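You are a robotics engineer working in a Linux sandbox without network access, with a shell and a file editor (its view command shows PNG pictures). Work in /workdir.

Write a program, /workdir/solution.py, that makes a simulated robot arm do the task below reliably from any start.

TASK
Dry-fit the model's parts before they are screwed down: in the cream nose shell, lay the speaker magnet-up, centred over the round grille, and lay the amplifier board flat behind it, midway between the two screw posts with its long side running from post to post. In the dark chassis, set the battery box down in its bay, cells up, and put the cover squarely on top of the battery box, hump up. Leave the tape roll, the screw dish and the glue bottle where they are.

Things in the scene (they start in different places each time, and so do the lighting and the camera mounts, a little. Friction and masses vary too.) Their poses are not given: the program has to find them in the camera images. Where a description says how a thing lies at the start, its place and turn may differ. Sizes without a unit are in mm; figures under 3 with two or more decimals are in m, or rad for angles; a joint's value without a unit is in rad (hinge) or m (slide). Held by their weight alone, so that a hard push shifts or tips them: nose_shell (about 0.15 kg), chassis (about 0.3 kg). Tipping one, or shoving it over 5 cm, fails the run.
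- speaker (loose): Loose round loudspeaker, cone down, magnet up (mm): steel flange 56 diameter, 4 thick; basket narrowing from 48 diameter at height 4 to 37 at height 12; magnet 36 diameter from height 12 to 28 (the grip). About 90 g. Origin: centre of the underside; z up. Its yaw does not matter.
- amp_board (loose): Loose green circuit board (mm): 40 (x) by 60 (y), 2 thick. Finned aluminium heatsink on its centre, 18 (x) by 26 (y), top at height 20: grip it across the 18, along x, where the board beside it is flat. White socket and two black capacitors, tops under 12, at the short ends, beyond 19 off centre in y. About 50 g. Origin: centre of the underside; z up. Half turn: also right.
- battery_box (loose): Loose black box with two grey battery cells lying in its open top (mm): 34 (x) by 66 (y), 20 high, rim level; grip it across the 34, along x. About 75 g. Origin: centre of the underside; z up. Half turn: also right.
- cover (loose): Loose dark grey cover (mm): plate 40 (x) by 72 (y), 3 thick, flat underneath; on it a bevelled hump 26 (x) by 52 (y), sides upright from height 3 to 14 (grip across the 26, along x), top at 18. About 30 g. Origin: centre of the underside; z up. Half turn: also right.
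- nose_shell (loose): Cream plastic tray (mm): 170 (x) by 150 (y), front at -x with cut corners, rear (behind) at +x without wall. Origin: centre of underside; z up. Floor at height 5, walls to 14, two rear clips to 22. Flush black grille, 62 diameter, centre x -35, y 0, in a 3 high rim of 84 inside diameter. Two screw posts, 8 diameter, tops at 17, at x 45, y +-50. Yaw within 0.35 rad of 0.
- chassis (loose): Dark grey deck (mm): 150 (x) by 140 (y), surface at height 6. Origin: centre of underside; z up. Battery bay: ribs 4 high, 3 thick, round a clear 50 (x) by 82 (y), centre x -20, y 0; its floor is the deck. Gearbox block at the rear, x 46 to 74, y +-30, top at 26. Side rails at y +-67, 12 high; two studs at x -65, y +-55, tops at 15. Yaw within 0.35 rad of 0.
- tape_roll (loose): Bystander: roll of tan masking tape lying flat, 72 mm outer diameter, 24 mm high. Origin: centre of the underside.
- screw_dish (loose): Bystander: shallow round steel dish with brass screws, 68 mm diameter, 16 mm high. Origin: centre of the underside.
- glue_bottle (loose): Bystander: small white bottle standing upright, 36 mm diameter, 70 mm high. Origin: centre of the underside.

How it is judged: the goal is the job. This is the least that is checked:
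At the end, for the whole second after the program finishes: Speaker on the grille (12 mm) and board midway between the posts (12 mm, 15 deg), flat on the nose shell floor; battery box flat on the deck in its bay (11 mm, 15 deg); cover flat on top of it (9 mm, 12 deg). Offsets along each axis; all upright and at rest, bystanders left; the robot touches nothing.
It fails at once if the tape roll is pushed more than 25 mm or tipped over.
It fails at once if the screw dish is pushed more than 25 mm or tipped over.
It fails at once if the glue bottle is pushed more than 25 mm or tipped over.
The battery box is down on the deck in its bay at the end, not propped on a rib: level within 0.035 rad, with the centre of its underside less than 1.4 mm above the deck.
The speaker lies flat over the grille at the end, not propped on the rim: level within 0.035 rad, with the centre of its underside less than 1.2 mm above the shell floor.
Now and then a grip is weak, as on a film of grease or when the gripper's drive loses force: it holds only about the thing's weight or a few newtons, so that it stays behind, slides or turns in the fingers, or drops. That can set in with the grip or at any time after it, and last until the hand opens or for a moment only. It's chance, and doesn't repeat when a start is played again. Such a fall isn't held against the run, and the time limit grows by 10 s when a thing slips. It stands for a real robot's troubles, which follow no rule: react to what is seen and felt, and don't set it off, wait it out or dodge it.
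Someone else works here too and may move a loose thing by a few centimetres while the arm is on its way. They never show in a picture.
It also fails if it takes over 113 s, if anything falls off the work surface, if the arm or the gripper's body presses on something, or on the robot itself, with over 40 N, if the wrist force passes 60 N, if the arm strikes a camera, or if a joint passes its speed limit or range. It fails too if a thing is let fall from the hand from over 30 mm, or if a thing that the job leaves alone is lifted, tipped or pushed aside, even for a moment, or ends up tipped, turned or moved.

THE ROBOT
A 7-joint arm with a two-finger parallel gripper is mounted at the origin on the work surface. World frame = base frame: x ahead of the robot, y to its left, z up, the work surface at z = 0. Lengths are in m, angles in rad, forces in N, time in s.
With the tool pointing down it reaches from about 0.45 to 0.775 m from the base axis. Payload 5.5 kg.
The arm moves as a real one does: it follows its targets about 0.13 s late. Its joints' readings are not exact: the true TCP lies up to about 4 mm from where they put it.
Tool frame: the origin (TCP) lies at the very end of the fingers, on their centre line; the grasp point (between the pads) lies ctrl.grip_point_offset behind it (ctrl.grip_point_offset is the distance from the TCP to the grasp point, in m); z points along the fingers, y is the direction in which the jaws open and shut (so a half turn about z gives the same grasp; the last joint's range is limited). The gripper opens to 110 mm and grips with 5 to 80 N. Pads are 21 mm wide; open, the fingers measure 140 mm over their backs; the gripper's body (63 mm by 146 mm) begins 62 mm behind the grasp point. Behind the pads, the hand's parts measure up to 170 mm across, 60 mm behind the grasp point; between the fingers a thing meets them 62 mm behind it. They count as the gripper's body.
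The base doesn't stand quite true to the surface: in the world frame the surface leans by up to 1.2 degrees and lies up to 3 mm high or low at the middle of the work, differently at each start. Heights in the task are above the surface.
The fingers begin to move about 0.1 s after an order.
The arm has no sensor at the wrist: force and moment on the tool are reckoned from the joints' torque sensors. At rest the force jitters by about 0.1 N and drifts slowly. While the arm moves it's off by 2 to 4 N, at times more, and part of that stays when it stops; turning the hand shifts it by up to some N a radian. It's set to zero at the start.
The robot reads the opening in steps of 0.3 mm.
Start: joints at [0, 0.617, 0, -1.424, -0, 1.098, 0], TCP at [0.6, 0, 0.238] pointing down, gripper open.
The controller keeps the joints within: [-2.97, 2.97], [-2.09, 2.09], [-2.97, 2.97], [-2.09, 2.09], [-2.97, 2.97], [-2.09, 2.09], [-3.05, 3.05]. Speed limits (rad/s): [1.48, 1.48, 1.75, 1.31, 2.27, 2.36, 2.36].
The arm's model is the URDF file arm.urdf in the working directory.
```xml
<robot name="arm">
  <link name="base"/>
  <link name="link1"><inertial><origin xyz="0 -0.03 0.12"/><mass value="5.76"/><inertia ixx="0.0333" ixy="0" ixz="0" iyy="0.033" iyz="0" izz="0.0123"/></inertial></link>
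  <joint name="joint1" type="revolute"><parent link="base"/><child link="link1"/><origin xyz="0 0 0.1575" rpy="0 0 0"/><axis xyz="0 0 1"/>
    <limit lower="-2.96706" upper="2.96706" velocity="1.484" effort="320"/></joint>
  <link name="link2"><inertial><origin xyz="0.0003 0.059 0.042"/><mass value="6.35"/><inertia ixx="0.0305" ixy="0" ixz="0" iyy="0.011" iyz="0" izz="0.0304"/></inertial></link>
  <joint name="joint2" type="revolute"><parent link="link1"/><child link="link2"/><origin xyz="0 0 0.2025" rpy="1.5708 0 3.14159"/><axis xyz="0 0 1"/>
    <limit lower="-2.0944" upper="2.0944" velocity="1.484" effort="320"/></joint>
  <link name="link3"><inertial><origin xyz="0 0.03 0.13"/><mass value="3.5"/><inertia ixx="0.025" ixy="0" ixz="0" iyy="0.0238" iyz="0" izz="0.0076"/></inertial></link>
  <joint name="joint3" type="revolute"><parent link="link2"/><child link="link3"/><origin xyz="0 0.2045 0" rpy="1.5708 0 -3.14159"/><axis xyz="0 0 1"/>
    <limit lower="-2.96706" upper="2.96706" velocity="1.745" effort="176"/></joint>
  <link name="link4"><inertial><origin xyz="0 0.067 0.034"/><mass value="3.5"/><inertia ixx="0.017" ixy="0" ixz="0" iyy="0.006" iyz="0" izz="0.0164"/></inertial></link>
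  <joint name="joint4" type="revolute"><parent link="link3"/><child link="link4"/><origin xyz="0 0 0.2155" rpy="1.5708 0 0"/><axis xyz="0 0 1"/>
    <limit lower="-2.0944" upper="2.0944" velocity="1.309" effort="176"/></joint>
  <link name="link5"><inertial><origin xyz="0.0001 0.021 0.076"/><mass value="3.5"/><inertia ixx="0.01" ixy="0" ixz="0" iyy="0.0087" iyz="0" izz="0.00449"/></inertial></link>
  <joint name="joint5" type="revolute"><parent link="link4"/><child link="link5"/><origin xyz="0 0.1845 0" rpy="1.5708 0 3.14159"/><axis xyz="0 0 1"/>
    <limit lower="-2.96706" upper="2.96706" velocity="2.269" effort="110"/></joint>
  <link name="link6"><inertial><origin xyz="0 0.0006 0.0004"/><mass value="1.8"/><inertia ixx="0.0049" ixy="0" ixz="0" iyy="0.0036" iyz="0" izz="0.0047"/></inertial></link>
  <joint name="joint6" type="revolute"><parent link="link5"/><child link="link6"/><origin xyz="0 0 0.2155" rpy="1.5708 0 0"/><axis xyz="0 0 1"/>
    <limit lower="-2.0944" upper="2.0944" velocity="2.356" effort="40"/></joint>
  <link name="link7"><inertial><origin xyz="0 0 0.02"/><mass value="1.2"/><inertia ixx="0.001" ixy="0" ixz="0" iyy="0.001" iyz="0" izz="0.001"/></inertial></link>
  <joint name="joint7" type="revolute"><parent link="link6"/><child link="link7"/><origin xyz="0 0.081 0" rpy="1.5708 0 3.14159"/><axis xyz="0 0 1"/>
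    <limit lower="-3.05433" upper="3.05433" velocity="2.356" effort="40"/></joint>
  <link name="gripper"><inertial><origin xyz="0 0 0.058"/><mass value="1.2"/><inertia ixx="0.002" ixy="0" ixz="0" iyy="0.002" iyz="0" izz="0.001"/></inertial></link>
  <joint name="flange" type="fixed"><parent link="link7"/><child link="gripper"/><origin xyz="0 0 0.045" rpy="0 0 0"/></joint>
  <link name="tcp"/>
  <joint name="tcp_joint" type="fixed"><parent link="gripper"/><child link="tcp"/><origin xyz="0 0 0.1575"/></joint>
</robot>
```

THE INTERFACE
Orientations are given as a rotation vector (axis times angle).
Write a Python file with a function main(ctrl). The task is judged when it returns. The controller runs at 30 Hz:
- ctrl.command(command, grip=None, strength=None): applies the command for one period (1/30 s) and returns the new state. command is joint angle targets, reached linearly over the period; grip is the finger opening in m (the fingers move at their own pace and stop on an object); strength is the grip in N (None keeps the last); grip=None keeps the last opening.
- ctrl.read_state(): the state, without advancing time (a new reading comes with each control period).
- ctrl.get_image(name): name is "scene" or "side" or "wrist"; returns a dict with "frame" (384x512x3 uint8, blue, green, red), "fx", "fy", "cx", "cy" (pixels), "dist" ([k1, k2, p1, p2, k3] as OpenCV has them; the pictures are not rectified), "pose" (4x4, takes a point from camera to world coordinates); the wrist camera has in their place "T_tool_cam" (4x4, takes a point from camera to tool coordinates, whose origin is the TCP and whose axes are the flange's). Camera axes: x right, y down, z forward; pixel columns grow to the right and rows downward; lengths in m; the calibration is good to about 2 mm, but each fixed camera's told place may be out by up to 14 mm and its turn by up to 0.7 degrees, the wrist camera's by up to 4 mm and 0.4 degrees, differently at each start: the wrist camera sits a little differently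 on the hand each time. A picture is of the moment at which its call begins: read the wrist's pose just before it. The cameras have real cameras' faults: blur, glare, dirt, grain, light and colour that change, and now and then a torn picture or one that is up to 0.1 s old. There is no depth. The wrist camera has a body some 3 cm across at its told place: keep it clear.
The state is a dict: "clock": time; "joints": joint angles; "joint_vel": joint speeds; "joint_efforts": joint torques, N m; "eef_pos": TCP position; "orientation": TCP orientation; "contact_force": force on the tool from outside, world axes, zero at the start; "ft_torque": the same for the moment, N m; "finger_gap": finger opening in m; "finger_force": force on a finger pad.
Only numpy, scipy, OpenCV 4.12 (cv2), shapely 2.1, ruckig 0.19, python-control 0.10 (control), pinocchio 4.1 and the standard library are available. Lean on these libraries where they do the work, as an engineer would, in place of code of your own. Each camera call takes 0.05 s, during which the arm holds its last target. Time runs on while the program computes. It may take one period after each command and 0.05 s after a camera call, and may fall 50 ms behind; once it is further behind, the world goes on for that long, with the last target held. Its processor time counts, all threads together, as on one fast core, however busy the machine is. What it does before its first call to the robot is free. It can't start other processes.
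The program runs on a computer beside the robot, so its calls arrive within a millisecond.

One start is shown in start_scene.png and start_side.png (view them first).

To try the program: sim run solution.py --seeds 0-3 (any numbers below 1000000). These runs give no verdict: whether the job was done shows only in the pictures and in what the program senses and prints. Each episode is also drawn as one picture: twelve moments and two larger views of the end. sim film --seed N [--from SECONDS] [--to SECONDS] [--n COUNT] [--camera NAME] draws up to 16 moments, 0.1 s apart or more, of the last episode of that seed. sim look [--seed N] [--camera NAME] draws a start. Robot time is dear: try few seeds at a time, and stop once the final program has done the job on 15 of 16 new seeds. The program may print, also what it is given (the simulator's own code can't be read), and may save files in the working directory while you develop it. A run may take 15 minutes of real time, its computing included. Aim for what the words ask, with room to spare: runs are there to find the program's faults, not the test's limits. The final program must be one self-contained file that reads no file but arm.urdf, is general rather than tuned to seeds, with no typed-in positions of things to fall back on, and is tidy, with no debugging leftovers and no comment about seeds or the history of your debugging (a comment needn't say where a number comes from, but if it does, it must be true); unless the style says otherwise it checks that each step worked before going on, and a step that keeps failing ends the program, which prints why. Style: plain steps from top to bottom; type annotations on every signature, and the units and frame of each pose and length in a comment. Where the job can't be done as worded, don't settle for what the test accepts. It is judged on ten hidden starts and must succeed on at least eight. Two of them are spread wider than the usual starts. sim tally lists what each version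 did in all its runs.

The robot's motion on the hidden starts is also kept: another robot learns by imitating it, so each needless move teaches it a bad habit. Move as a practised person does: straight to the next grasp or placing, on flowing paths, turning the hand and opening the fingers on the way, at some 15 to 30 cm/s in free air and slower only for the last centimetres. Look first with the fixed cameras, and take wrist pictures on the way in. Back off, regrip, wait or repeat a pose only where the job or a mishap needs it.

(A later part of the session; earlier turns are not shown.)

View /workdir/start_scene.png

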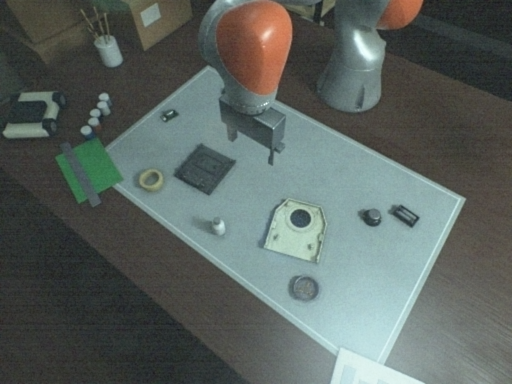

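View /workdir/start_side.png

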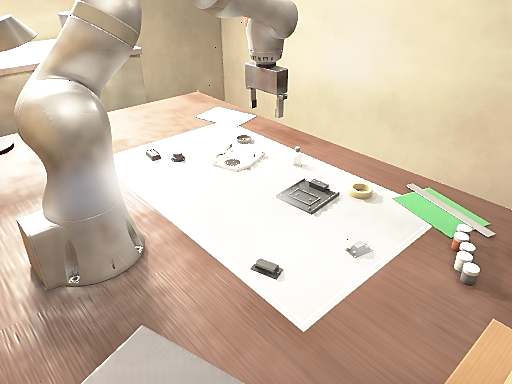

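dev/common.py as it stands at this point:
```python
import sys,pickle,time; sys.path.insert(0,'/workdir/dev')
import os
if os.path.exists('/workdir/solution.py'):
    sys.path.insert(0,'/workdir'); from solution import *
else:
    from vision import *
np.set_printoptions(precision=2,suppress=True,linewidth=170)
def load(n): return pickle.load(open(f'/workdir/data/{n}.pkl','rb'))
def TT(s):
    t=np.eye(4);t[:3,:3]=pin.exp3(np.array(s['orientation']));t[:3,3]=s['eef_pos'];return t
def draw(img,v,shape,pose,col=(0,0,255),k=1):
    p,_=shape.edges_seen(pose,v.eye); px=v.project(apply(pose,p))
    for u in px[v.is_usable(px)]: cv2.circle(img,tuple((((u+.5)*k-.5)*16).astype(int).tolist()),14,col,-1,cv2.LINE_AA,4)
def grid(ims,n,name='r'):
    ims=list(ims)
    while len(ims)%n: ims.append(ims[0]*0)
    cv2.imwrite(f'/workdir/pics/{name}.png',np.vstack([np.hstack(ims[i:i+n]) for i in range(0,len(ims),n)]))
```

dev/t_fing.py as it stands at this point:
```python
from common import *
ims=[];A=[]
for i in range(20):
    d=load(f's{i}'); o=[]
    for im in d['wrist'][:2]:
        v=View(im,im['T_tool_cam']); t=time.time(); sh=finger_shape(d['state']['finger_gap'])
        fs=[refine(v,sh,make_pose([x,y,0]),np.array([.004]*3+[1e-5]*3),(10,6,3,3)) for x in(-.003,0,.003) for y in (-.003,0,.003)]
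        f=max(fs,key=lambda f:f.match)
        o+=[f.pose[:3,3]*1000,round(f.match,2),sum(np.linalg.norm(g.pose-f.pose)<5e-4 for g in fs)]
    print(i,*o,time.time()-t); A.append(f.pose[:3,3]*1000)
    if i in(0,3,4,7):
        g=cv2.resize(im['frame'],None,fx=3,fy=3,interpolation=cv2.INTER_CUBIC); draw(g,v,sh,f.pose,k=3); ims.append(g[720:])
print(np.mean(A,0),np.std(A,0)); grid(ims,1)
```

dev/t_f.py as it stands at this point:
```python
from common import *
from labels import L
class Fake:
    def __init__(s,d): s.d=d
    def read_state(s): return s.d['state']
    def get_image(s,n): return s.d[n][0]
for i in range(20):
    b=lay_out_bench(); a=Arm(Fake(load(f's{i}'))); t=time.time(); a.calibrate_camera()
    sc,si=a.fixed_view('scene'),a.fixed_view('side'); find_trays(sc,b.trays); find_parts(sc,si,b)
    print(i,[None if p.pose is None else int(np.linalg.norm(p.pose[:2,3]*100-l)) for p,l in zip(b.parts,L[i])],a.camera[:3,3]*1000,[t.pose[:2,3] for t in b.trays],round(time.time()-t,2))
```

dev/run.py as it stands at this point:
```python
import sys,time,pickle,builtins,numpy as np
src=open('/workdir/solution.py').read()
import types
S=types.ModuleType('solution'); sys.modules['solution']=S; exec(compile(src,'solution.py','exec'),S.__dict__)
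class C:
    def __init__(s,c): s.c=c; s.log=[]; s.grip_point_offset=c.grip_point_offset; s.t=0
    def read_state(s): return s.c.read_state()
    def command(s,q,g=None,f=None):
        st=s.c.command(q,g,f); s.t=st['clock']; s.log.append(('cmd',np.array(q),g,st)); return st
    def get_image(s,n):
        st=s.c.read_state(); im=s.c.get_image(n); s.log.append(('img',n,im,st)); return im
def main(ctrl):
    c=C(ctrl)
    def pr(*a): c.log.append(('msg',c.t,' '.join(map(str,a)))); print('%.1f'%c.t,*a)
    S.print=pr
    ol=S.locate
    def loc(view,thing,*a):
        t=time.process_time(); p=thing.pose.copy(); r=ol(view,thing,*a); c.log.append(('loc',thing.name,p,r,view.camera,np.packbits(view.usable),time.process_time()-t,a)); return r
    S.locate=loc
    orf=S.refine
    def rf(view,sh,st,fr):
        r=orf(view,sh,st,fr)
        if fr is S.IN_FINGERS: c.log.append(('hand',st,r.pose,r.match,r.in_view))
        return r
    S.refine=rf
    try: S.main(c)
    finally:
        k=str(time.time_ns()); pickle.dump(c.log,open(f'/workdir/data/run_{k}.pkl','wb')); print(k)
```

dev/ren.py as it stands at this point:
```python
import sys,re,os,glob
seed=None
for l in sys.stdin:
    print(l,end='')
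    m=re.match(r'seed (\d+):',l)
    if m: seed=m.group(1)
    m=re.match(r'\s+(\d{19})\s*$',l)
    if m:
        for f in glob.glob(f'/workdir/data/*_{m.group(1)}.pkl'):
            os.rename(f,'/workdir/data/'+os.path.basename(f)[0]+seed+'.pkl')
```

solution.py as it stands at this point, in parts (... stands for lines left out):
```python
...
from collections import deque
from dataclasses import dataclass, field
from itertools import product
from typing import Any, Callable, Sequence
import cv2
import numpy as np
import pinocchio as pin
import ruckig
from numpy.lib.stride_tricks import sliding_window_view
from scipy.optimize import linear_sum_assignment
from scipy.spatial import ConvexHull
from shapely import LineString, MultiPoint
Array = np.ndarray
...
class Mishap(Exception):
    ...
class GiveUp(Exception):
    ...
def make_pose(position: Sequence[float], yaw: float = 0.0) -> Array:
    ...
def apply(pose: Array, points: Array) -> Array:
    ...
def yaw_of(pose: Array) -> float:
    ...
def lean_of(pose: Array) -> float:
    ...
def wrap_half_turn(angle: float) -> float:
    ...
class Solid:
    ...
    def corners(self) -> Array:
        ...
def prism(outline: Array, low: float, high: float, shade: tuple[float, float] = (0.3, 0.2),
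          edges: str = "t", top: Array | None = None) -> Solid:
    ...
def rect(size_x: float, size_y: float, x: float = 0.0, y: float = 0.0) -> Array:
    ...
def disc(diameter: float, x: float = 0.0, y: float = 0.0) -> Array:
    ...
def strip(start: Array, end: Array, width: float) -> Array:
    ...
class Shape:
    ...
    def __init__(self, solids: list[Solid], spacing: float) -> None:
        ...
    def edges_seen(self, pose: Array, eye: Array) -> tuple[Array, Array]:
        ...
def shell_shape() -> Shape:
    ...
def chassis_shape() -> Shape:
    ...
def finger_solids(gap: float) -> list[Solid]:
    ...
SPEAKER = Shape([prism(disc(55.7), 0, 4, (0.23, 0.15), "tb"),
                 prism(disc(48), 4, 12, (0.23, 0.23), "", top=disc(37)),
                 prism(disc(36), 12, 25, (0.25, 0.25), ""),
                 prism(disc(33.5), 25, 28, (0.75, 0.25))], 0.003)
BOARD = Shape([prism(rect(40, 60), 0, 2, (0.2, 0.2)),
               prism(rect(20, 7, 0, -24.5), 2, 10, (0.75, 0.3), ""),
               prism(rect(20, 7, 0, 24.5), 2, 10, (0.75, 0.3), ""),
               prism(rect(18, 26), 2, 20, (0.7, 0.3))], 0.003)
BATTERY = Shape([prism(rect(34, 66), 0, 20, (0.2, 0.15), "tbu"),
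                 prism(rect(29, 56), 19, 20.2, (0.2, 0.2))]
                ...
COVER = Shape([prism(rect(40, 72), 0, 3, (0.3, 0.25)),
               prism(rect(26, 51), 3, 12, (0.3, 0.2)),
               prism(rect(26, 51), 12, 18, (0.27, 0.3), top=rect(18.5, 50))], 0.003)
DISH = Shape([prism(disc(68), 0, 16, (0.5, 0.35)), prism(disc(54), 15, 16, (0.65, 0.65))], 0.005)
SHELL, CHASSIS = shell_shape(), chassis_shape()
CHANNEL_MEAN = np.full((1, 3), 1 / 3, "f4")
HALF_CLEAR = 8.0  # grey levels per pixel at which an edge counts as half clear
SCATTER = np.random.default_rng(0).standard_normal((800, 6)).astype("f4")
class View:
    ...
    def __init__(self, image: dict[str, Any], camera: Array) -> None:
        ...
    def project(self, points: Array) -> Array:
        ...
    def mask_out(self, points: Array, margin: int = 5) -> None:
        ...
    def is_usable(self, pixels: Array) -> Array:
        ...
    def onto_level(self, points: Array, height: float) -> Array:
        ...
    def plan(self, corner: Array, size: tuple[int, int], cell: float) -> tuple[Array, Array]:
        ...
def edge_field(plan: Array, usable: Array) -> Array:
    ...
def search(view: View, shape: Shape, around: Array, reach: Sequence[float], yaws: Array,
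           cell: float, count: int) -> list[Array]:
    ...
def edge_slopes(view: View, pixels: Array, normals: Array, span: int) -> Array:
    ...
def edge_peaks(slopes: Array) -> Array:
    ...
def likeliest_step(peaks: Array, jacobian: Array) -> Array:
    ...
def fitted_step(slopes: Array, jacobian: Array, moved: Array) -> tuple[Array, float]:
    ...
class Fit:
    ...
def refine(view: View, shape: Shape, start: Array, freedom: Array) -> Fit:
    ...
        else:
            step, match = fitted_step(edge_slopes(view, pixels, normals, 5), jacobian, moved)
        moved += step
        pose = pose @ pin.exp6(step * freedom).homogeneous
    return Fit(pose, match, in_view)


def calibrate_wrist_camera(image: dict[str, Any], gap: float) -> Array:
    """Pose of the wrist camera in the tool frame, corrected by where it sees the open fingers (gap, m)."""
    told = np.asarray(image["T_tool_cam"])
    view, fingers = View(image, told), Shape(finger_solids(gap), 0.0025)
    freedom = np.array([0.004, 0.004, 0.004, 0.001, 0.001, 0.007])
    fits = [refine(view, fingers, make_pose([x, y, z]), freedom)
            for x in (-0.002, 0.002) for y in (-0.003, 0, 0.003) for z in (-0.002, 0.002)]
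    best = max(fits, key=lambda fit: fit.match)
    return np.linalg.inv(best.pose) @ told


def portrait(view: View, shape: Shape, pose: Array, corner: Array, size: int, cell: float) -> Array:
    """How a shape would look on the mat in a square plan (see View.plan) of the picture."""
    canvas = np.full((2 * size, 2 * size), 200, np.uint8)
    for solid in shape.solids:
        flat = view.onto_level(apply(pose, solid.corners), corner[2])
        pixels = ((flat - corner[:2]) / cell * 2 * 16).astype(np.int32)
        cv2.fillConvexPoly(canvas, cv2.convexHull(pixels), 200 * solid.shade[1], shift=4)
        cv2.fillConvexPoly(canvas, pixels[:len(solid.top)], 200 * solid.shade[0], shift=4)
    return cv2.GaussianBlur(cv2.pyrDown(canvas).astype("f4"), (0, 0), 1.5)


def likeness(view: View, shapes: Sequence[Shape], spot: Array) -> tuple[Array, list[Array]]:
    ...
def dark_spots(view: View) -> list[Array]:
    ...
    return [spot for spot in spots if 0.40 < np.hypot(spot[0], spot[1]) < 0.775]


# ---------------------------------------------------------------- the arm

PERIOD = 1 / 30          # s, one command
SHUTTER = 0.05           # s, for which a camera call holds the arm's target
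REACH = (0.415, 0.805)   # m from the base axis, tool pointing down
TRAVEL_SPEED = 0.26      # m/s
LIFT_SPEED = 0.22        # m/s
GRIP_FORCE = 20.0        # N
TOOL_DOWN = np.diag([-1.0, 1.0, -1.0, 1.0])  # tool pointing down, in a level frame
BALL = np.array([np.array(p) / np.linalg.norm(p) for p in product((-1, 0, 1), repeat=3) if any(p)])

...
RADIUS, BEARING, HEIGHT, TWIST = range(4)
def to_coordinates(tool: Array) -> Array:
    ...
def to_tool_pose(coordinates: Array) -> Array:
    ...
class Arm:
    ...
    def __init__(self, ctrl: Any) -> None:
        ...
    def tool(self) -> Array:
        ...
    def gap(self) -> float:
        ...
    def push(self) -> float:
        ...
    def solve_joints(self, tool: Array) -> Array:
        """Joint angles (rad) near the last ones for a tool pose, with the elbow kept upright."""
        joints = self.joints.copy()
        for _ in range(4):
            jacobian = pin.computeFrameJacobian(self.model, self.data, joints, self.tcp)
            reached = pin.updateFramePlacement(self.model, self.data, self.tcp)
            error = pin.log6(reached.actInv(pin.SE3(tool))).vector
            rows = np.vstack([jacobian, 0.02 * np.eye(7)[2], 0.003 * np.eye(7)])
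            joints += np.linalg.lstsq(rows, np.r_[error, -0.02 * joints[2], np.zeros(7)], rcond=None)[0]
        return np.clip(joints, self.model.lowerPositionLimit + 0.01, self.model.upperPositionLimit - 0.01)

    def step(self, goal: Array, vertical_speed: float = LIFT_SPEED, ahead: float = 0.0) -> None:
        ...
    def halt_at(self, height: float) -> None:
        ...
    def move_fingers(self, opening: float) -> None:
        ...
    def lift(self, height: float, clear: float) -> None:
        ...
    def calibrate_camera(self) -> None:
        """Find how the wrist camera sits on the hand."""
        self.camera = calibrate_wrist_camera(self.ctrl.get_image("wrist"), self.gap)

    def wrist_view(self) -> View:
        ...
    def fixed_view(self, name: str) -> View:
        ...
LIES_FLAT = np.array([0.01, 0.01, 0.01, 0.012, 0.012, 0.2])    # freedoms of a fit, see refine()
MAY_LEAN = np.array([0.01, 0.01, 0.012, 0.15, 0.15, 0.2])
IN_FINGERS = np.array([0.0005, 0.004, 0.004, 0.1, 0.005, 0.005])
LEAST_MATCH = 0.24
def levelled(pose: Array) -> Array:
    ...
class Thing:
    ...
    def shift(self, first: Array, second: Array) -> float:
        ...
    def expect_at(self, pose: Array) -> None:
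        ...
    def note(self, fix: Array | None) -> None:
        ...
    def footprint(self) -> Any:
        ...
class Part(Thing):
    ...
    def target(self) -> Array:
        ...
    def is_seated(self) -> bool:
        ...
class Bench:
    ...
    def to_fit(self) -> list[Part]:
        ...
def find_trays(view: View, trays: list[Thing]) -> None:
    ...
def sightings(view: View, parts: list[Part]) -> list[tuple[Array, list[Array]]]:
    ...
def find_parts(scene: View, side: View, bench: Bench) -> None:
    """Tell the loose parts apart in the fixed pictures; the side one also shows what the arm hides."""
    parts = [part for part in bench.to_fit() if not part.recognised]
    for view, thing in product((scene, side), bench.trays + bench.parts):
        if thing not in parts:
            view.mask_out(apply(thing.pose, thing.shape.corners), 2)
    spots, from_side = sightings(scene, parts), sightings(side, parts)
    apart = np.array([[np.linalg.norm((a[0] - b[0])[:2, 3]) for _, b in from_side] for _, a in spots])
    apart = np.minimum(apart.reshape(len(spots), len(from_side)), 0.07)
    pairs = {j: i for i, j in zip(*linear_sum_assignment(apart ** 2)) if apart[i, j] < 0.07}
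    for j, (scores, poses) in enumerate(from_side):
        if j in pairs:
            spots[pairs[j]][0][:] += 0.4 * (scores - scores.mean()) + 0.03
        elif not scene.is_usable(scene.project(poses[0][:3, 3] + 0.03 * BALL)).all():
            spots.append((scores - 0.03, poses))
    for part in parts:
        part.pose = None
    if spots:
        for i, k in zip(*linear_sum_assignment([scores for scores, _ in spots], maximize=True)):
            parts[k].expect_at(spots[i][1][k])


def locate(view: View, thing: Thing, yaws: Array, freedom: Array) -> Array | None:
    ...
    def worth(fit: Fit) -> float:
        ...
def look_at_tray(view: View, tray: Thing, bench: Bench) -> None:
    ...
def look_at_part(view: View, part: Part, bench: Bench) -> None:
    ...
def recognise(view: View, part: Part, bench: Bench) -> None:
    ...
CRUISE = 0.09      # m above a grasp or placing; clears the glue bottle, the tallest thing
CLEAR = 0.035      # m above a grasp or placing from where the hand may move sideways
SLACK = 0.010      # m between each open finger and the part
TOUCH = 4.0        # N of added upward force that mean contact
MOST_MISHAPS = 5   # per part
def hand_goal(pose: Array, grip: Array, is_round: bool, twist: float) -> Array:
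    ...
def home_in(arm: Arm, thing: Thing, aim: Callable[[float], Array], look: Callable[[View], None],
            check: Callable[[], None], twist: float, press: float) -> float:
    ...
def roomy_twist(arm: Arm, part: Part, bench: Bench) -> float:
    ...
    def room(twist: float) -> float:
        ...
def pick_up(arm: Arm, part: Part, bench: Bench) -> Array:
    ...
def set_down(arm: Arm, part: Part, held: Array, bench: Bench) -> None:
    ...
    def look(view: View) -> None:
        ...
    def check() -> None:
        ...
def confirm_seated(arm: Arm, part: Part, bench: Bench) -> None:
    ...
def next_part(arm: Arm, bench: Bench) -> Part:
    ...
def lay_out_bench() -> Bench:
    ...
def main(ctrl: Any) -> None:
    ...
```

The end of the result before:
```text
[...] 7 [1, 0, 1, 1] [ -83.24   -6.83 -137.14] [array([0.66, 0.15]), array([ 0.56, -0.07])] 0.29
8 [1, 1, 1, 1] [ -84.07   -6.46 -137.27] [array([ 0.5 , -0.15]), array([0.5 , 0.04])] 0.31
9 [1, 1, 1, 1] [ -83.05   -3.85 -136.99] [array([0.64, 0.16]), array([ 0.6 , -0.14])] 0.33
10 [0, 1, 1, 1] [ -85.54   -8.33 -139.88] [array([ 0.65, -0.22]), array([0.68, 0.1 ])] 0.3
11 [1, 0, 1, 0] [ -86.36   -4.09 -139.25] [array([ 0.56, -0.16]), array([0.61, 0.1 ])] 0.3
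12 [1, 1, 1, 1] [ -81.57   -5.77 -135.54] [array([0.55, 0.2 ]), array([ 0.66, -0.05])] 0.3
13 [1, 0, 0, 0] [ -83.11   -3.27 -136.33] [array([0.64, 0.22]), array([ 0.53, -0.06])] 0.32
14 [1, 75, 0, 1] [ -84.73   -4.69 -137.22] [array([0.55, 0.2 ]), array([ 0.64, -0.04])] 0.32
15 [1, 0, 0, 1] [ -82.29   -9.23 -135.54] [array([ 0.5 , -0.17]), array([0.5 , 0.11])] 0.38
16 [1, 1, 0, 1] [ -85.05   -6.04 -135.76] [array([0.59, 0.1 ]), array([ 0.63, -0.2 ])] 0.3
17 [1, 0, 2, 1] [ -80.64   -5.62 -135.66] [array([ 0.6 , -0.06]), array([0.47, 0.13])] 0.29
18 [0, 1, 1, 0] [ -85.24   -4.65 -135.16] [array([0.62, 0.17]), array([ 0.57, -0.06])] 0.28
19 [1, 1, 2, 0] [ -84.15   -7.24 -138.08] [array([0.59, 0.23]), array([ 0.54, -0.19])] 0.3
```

```bash
cd /workdir; export OMP_NUM_THREADS=1 OPENBLAS_NUM_THREADS=1; cat > dev/t_fing.py <<'E'
from common import *
ims=[]
for i in range(20):
    d=load(f's{i}'); im=d['wrist'][0]
    v=View(im,im['T_tool_cam']); sh=Shape(finger_solids(d['state']['finger_gap']),.0025)
    fs=sorted([refine(v,sh,make_pose([x,y,z]),np.array([.004]*3+[.001,.001,.007])) for x in(-.002,.002) for y in (-.003,0,.003) for z in (-.002,.002)],key=lambda f:-f.match)
    f=fs[0]; o=[g for g in fs if np.linalg.norm(g.pose-f.pose)>2e-3]
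    print(i,f.pose[:3,3]*1000,round(f.match,2),12-len(o),o and (o[0].pose[:3,3]*1000,round(o[0].match,2)))
    if i in(15,6,12):
        g=cv2.resize(im['frame'],None,fx=3,fy=3,interpolation=cv2.INTER_CUBIC); draw(g,v,sh,f.pose,k=3); ims.append(g[720:])
grid(ims,1)
E
python3 dev/t_fing.py
```

View /workdir/pics/r.png

```text
0 [ 2.48  0.28 -1.52] 0.59 10 (array([ 2.48,  0.2 , -1.35]), 0.57)
1 [ 1.76  4.21 -1.  ] 0.59 6 (array([-0.26,  2.59, -4.2 ]), 0.36)
2 [3.35 0.87 0.3 ] 0.59 10 (array([ 1.64, -0.6 , -2.72]), 0.37)
3 [ 0.06  1.4  -1.83] 0.65 10 (array([ 0.1 ,  1.17, -1.17]), 0.54)
4 [-0.22  1.45  2.99] 0.62 10 (array([-0.09,  0.53,  5.78]), 0.45)
5 [-2.41  0.5   1.64] 0.6 11 (array([-2.39,  0.23, -4.01]), 0.42)
6 [ 0.28  0.22 -3.2 ] 0.6 11 (array([0.31, 0.36, 2.8 ]), 0.41)
7 [ 0.5   2.53 -1.09] 0.61 9 (array([2.31, 1.24, 2.08]), 0.41)
8 [ 1.28  2.79 -0.97] 0.52 8 (array([-0.25,  1.29, -4.07]), 0.37)
9 [ 0.27 -0.21 -1.23] 0.61 12 []
10 [2.8  4.04 1.66] 0.64 6 (array([ 1.24,  2.54, -1.2 ]), 0.4)
11 [3.58 0.23 1.02] 0.62 10 (array([ 1.79,  1.55, -1.95]), 0.46)
12 [-1.19  1.81 -2.68] 0.61 9 (array([0.43, 0.52, 0.43]), 0.44)
13 [ 0.32 -0.62 -1.9 ] 0.65 12 []
14 [ 1.96  0.56 -1.  ] 0.61 11 (array([2.04, 0.11, 0.19]), 0.52)
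15 [-0.45  5.16 -2.69] 0.6 4 (array([1.14, 3.96, 0.38]), 0.46)
16 [ 2.28  2.12 -2.47] 0.6 9 (array([3.91, 0.89, 0.57]), 0.43)
17 [-2.16  2.05 -2.57] 0.63 9 (array([-0.49,  0.81,  0.38]), 0.44)
18 [ 2.46  0.84 -3.06] 0.6 10 (array([ 0.84, -0.61, -5.99]), 0.38)
19 [ 1.34  3.57 -0.14] 0.62 8 (array([-5.32, -2.4 , -5.52]), 0.3)
```

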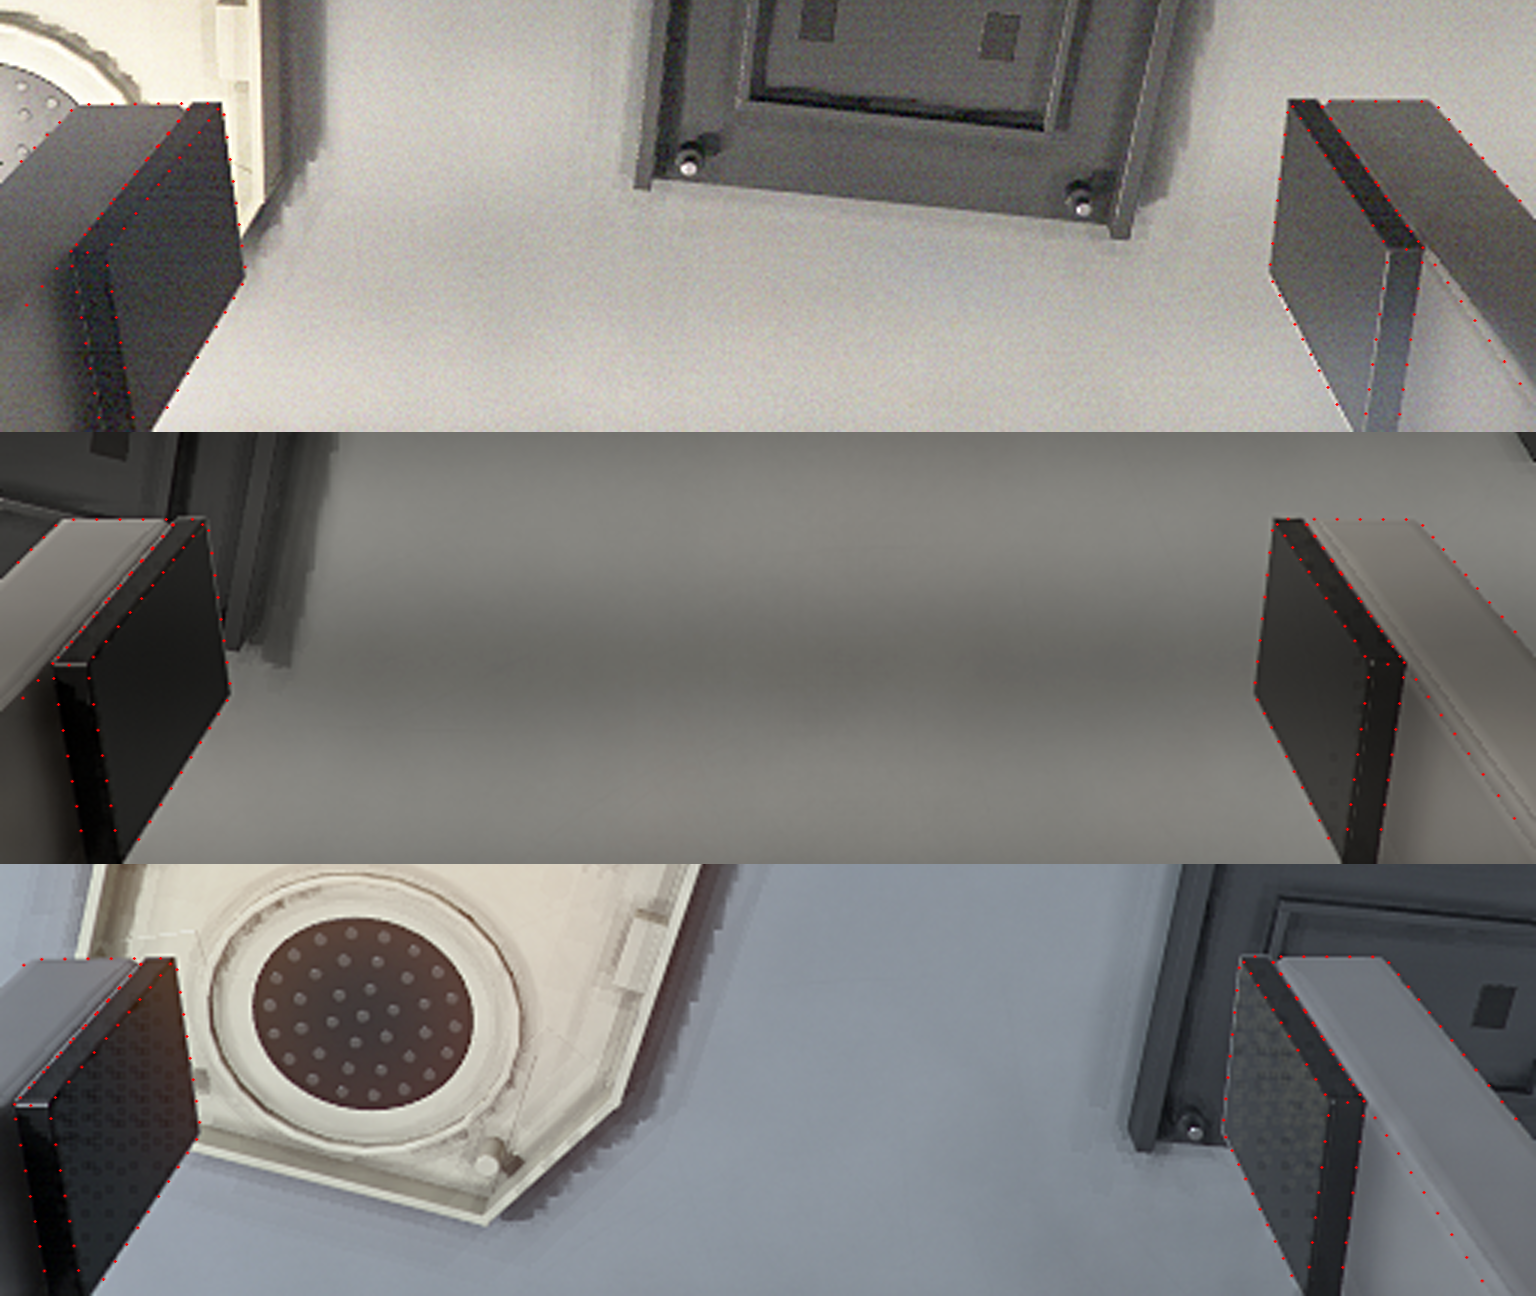

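```bash
cd /workdir; export OMP_NUM_THREADS=1 OPENBLAS_NUM_THREADS=1; python3 - <<'E'
s=open('solution.py').read()
def rep(a,b):
    global s
    assert s.count(a)==1,(a,s.count(a)); s=s.replace(a,b)
a=s.index('def calibrate_wrist_camera'); b=s.index('def portrait')
s=s[:a]+'''def fit_fingers(view: View, gap: float) -> Fit:
    """Where the fingers (opening gap, m) appear, in a wrist picture whose camera pose is in the tool frame."""
    fingers = Shape(finger_solids(gap), 0.0025)
    freedom = np.array([0.004, 0.004, 0.004, 0.001, 0.001, 0.007])
    starts = product((-0.002, 0.002), (-0.004, 0, 0.004), (-0.002, 0.002))
    return max((refine(view, fingers, make_pose(start), freedom) for start in starts), key=lambda fit: fit.match)


'''+s[b:]
rep('''        """Find how the wrist camera sits on the hand."""
        self.camera = calibrate_wrist_camera(self.ctrl.get_image("wrist"), self.gap)
''','''        """Correct the wrist camera's told pose by where it sees the open fingers."""
        fits = []
        while len(fits) < 3 and not any(fit.match > 0.48 for fit in fits):
            image = self.ctrl.get_image("wrist")
            told = np.asarray(image["T_tool_cam"])
            fits.append(fit_fingers(View(image, told), self.gap))
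        best = max(fits, key=lambda fit: fit.match)
        self.camera = np.linalg.inv(best.pose) @ told if best.match > 0.3 else told
''')
rep("spots[pairs[j]][0][:] += 0.4 * (scores - scores.mean()) + 0.03","spots[pairs[j]][0][:] += 0.4 * (scores - scores.max()) + 0.02")
rep("spots.append((scores - 0.03, poses))","spots.append((scores, poses))")
open('solution.py','w').write(s)
E
python3 dev/t_f.py | cut -c1-22 | paste - - - -; sim run dev/run.py --seeds 0-1 | python3 dev/ren.py
```

```text
0 [0, 0, 1, 0] [ -85.2	1 [1, 0, 1, 0] [ -84.5	2 [1, 1, 1, 1] [ -86.1	3 [1, 1, 1, 0] [ -82.8
4 [1, 1, 0, 0] [ -82.5	5 [0, 1, 1, 1] [ -80.3	6 [1, 1, 0, 1] [ -83.0	7 [1, 0, 1, 1] [ -83.2
8 [1, 1, 1, 1] [ -84.0	9 [1, 1, 1, 1] [ -83.0	10 [0, 1, 1, 1] [ -85.	11 [1, 0, 1, 0] [ -86.
12 [1, 1, 1, 1] [ -81.	13 [1, 0, 0, 0] [ -83.	14 [1, 75, 0, 1] [ -84	15 [1, 0, 0, 1] [ -82.
16 [1, 1, 0, 1] [ -85.	17 [1, 0, 2, 1] [ -80.	18 [0, 1, 1, 0] [ -85.	19 [1, 1, 2, 0] [ -84.
seed 0: stopped at 0.85 s: the force at the wrist passed 60 N (0.85 s, 0.16 s of it while the program computed)
  peaks (forces smoothed over 0.04 s; joint_speed as a share of its limit): {'wrist_N': 126.61, 'joint_speed': 0.75}
  printed:
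    1799224261416189130
seed 1: stopped at 0.87 s: the force at the wrist passed 60 N (0.87 s, 0.14 s of it while the program computed)
  peaks (forces smoothed over 0.04 s; joint_speed as a share of its limit): {'wrist_N': 314.97, 'joint_speed': 0.74}
  printed:
    1799224261570003091
seed 0 drawn, picture: /workdir/pics/film_25_0.png
seed 1 drawn, picture: /workdir/pics/film_25_1.png
2 run
```

```bash
cd /workdir; python3 - <<'E'
import sys; sys.path.insert(0,'dev')
from common import *
np.set_printoptions(precision=4)
for l in load('r0'):
    if l[0]=='cmd': print(l[3]['clock'],l[1],l[3]['eef_pos'],l[3]['contact_force'])
m=pin.buildModelFromUrdf('arm.urdf'); print(m.velocityLimit)
E
```

```text
0.3417 [ 0.0002  0.6178  0.     -1.4241 -0.      1.0982 -0.0006] [0.6    0.     0.2375] [-0.1061 -0.0367  0.1152]
0.375 [ 0.0016  0.6214  0.     -1.4225 -0.      1.0965 -0.0055] [0.6001 0.     0.2375] [-0.3298 -0.1743  0.4536]
0.4083 [ 0.0062  0.6327  0.0001 -1.4183 -0.0001  1.0897 -0.0221] [0.6002 0.0002 0.2372] [-1.1824 -1.062   1.7543]
0.4417 [ 0.0174  0.6569  0.0001 -1.4126 -0.0002  1.0717 -0.061 ] [0.6009 0.0007 0.2361] [-2.5117 -2.5823  4.0882]
0.475 [ 0.0359  0.692   0.0003 -1.4096 -0.0003  1.0403 -0.1199] [0.6025 0.0024 0.2328] [-3.2763 -4.5892  6.6514]
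0.5083 [ 0.0566  0.7271  0.0004 -1.4109 -0.0005  1.0042 -0.1788] [0.6053 0.0061 0.2259] [-2.6803 -6.0654  9.6857]
0.5417 [ 0.0798  0.764   0.0005 -1.4156 -0.0007  0.9631 -0.2377] [0.6088 0.0124 0.2146] [-1.7885 -6.3043  9.0291]
0.575 [ 0.1043  0.8011  0.0007 -1.4222 -0.001   0.9197 -0.293 ] [0.6121 0.0213 0.1991] [ 0.0476 -3.5798  5.5113]
0.6083 [ 0.1293  0.8382  0.0008 -1.4297 -0.0013  0.8754 -0.3443] [0.6147 0.0323 0.1803] [ 1.3094 -4.2653  5.7567]
0.6417 [ 0.1548  0.8753  0.001  -1.4374 -0.0017  0.8308 -0.3923] [0.616  0.0449 0.159 ] [ 0.7661 -2.4263  4.1743]
0.675 [ 0.1808  0.9124  0.0012 -1.4449 -0.0023  0.7864 -0.4375] [0.616  0.0587 0.1361] [-0.6613 -1.2635  0.9467]
0.7083 [ 0.2073  0.9495  0.0015 -1.4521 -0.0031  0.7423 -0.4803] [0.6146 0.0732 0.1123] [-0.8049 -0.8738  1.0222]
0.7417 [ 0.2343  0.9866  0.0018 -1.4591 -0.0042  0.6984 -0.5213] [0.6116 0.0882 0.0879] [-0.8436 -0.4501 -0.0336]
0.775 [ 0.2617  1.0237  0.0022 -1.4659 -0.006   0.6547 -0.5604] [0.6072 0.1033 0.0633] [-2.5227  0.0097 -0.2561]
0.8083 [ 0.2894  1.0608  0.0027 -1.4722 -0.009   0.6114 -0.5973] [0.6013 0.1185 0.0388] [-1.7268 -1.0342 -0.0923]
0.8417 [ 0.3172  1.0979  0.0031 -1.4781 -0.0141  0.5686 -0.631 ] [0.5942 0.1336 0.0144] [-2.5587 -0.7921 -0.5856]
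[1.484 1.484 1.745 1.309 2.269 2.356 2.356]
```

```bash
cd /workdir; python3 - <<'E'
import sys; sys.path.insert(0,'dev')
from common import *
np.set_printoptions(precision=4)
d=load('s0')
class F:
    def read_state(s): return d['state']
    def command(s,*a): return d['state']
a=Arm(F()); print(a.at)
for i in range(6):
    a.step(np.array([.54,.45,.2,.5,0,0])); print(a.at,np.array(a.plan.current_velocity),a.path.duration,a.joints)
print(a.plan); print(ruckig.Trajectory.at_time.__doc__)
E
```

```text
[ 0.6     0.      0.2375 -0.      0.     -0.0016]
[ 0.6     0.      0.2375  0.0002  0.     -0.0016] [-0.0022  0.0039 -0.0044  0.0139 -0.      0.001 ] 1.589570476336193 [-0.      0.631   0.     -1.3917 -0.0001  1.1075  0.0001]
[ 0.5998  0.0003  0.2371  0.0012  0.     -0.0015] [-0.0089  0.0156 -0.0178  0.0556 -0.      0.001 ] 1.5562106187538485 [ 0.001   0.6447 -0.0002 -1.3589 -0.001   1.1167 -0.0009]
[ 0.5994  0.0012  0.2362  0.0042  0.     -0.0015] [-0.02   0.035 -0.04   0.125 -0.     0.001] 1.5226916530459225 [ 0.001   0.6583 -0.0002 -1.3262 -0.0031  1.1259 -0.0002]
[ 0.5985  0.0028  0.2344  0.0099  0.     -0.0015] [-0.0322  0.0622 -0.0708  0.219  -0.      0.001 ] 1.4888547904201954 [-0.0019  0.672   0.0001 -1.2935 -0.0092  1.1351  0.0061]
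[ 0.5973  0.0054  0.2315  0.0185  0.     -0.0014] [-0.04    0.0969 -0.1015  0.2973 -0.      0.001 ] 1.4545773404334934 [-0.0091  0.6857  0.0007 -1.2608 -0.0222  1.1443  0.0213]
[ 0.5959  0.0092  0.2277  0.0294  0.     -0.0014] [-0.0434  0.1336 -0.1236  0.348  -0.      0.001 ] 1.4199442993720979 [-0.0076  0.6994  0.0008 -1.228  -0.05    1.1535  0.0266]

inp.current_position = [0.5972650192733892, 0.005401585049035082, 0.2314572962236175, 0.01854232555374671, 1.744855235485106e-06, -0.001437868228106102]
inp.current_velocity = [-0.0434074703720948, 0.1335714285714286, -0.1235819991939781, 0.3480295412819857, -1.229207102179509e-06, 0.001018533946640288]
inp.current_acceleration = [-0.03567085894754538, 1.1, -0.5281016922086386, 1.105032054032259, 0, 0]
inp.target_position = [0.54, 0.45, 0.2, 0.5, 0, 0]
inp.target_velocity = [0, 0, 0, 0, 0, 0]
inp.target_acceleration = [0, 0, 0, 0, 0, 0]
inp.max_velocity = [0.2, 0.4353176422692669, 0.22, 1.4, 0.6, 0.6]
inp.max_acceleration = [0.6, 1.1, 1, 4, 2, 2]
inp.max_jerk = [4, 7, 8, 25, 15, 15]
inp.max_position = [inf, inf, inf, inf, inf, inf]
inp.min_position = [-inf, -inf, -inf, -inf, -inf, -inf]

at_time(self, time: float, return_section: bool = False) -> tuple
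```

```bash
cd /workdir; cat > dev/ed.py <<'E'
s=open('/workdir/solution.py').read()
def rep(a,b):
    global s
    assert s.count(a)==1,(a,s.count(a)); s=s.replace(a,b)
def between(a,b,new):
    global s
    i=s.index(a); j=s.index(b,i); s=s[:i]+new+s[j:]
def save(): open('/workdir/solution.py','w').write(s)
E
python3 - <<'E'
exec(open('dev/ed.py').read())
rep('''            reached = pin.updateFramePlacement(self.model, self.data, self.tcp)
            error = pin.log6(reached.actInv(pin.SE3(tool))).vector
''','''            pin.framesForwardKinematics(self.model, self.data, joints)
            error = pin.log6(self.data.oMf[self.tcp].actInv(pin.SE3(tool))).vector
''')
save()
import sys; sys.path.insert(0,'dev')
from common import *
np.set_printoptions(precision=4)
d=load('s0')
class F:
    def read_state(s): return d['state']
    def command(s,*a): return d['state']
a=Arm(F())
for g in ([.54,.45,.1,.5,0,0],[.415,-.9,.0,2.8,0,0],[.415,-.9,.2,2.8,0,0],[.805,0,.01,-2.8,0,0],[.805,0,.2,-2.8,0,0],[.45,0,.01,0,.3,0],[.45,0,.01,0,0,.3],[.45,0,.01,0,0,-.3]):
    e=0;v=0;t=time.time()
    for i in range(150):
        q=a.joints; a.step(np.array(g)); pin.framesForwardKinematics(a.model,a.data,a.joints)
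        e=max(e,np.abs(a.data.oMf[a.tcp].homogeneous-to_tool_pose(a.at)).max()); v=max(v,np.abs((a.joints-q)*30/a.model.velocityLimit).max())
    print(a.at,a.joints,round(e,5),round(v,2),np.abs(to_coordinates(to_tool_pose(a.at))-a.at).max().round(6),(time.time()-t)/150)
E
```

```text
[ 0.54  0.45  0.1   0.5  -0.    0.  ] [ 0.45    0.7037  0.     -1.7029 -0.      0.735  -0.5   ] 0.0 0.31 0.0 0.0002227004369099935
[ 0.415 -0.9    0.     2.8   -0.     0.   ] [-0.9     0.763   0.     -2.0614 -0.      0.3171 -2.8   ] 0.0 0.4 0.0 0.00020771344502766928
[ 0.415 -0.9    0.2    2.8   -0.     0.   ] [-0.9     0.3058  0.     -2.03   -0.      0.8058 -2.8   ] 0.0 0.37 0.0 0.00021832466125488282
[ 0.805  0.     0.01  -2.8   -0.     0.   ] [ 0.      1.4843  0.     -0.3463  0.      1.3109  2.8   ] 0.0 0.71 0.0 0.0002381722132364909
[ 0.805  0.     0.2   -2.8   -0.     0.   ] [ 0.      1.3046  0.     -0.2336  0.      1.6034  2.8   ] 0.0 0.32 0.0 0.00022879759470621744
[ 0.45  0.    0.01 -0.    0.3   0.  ] [-0.1841  0.8086  0.     -1.938   0.6078  0.5337 -0.7321] 0.17076 0.75 0.0 0.00024263540903727212
[ 0.45  0.    0.01 -0.   -0.    0.3 ] [ 0.      0.8931 -0.     -1.7058 -0.      0.8428  0.    ] 0.0 0.7 0.0 0.00017587820688883462
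[ 0.45  0.    0.01 -0.   -0.   -0.3 ] [-0.      0.7344 -0.     -2.0844  0.     -0.0864 -0.    ] 0.10243 0.42 0.0 0.00018674214680989583
```

```bash
cd /workdir; sed -i 's/REACH = (0.415, 0.805) /REACH = (0.415, 0.795) /' solution.py; sim run dev/run.py --seeds 0 | python3 dev/ren.py
```

```text
seed 0: ran (33.71 s, 0.19 s of it while the program computed)
  peaks (forces smoothed over 0.04 s; joint_speed as a share of its limit): {'wrist_N': 29.78, 'joint_speed': 0.65}
  printed:
    9.5 battery box: seated, seen +0.3 mm, -0.1 mm off centre
    16.7 cover: seated, seen +1.2 mm, +0.9 mm off centre
    24.4 amplifier board: seated, seen +0.2 mm, +1.0 mm off centre
    31.5 speaker: seated, seen +0.4 mm, -0.0 mm off centre
    31.9 All four parts are fitted.
    1799224350795189782
seed 0 drawn, picture: /workdir/pics/film_26_0.png
1 run
```

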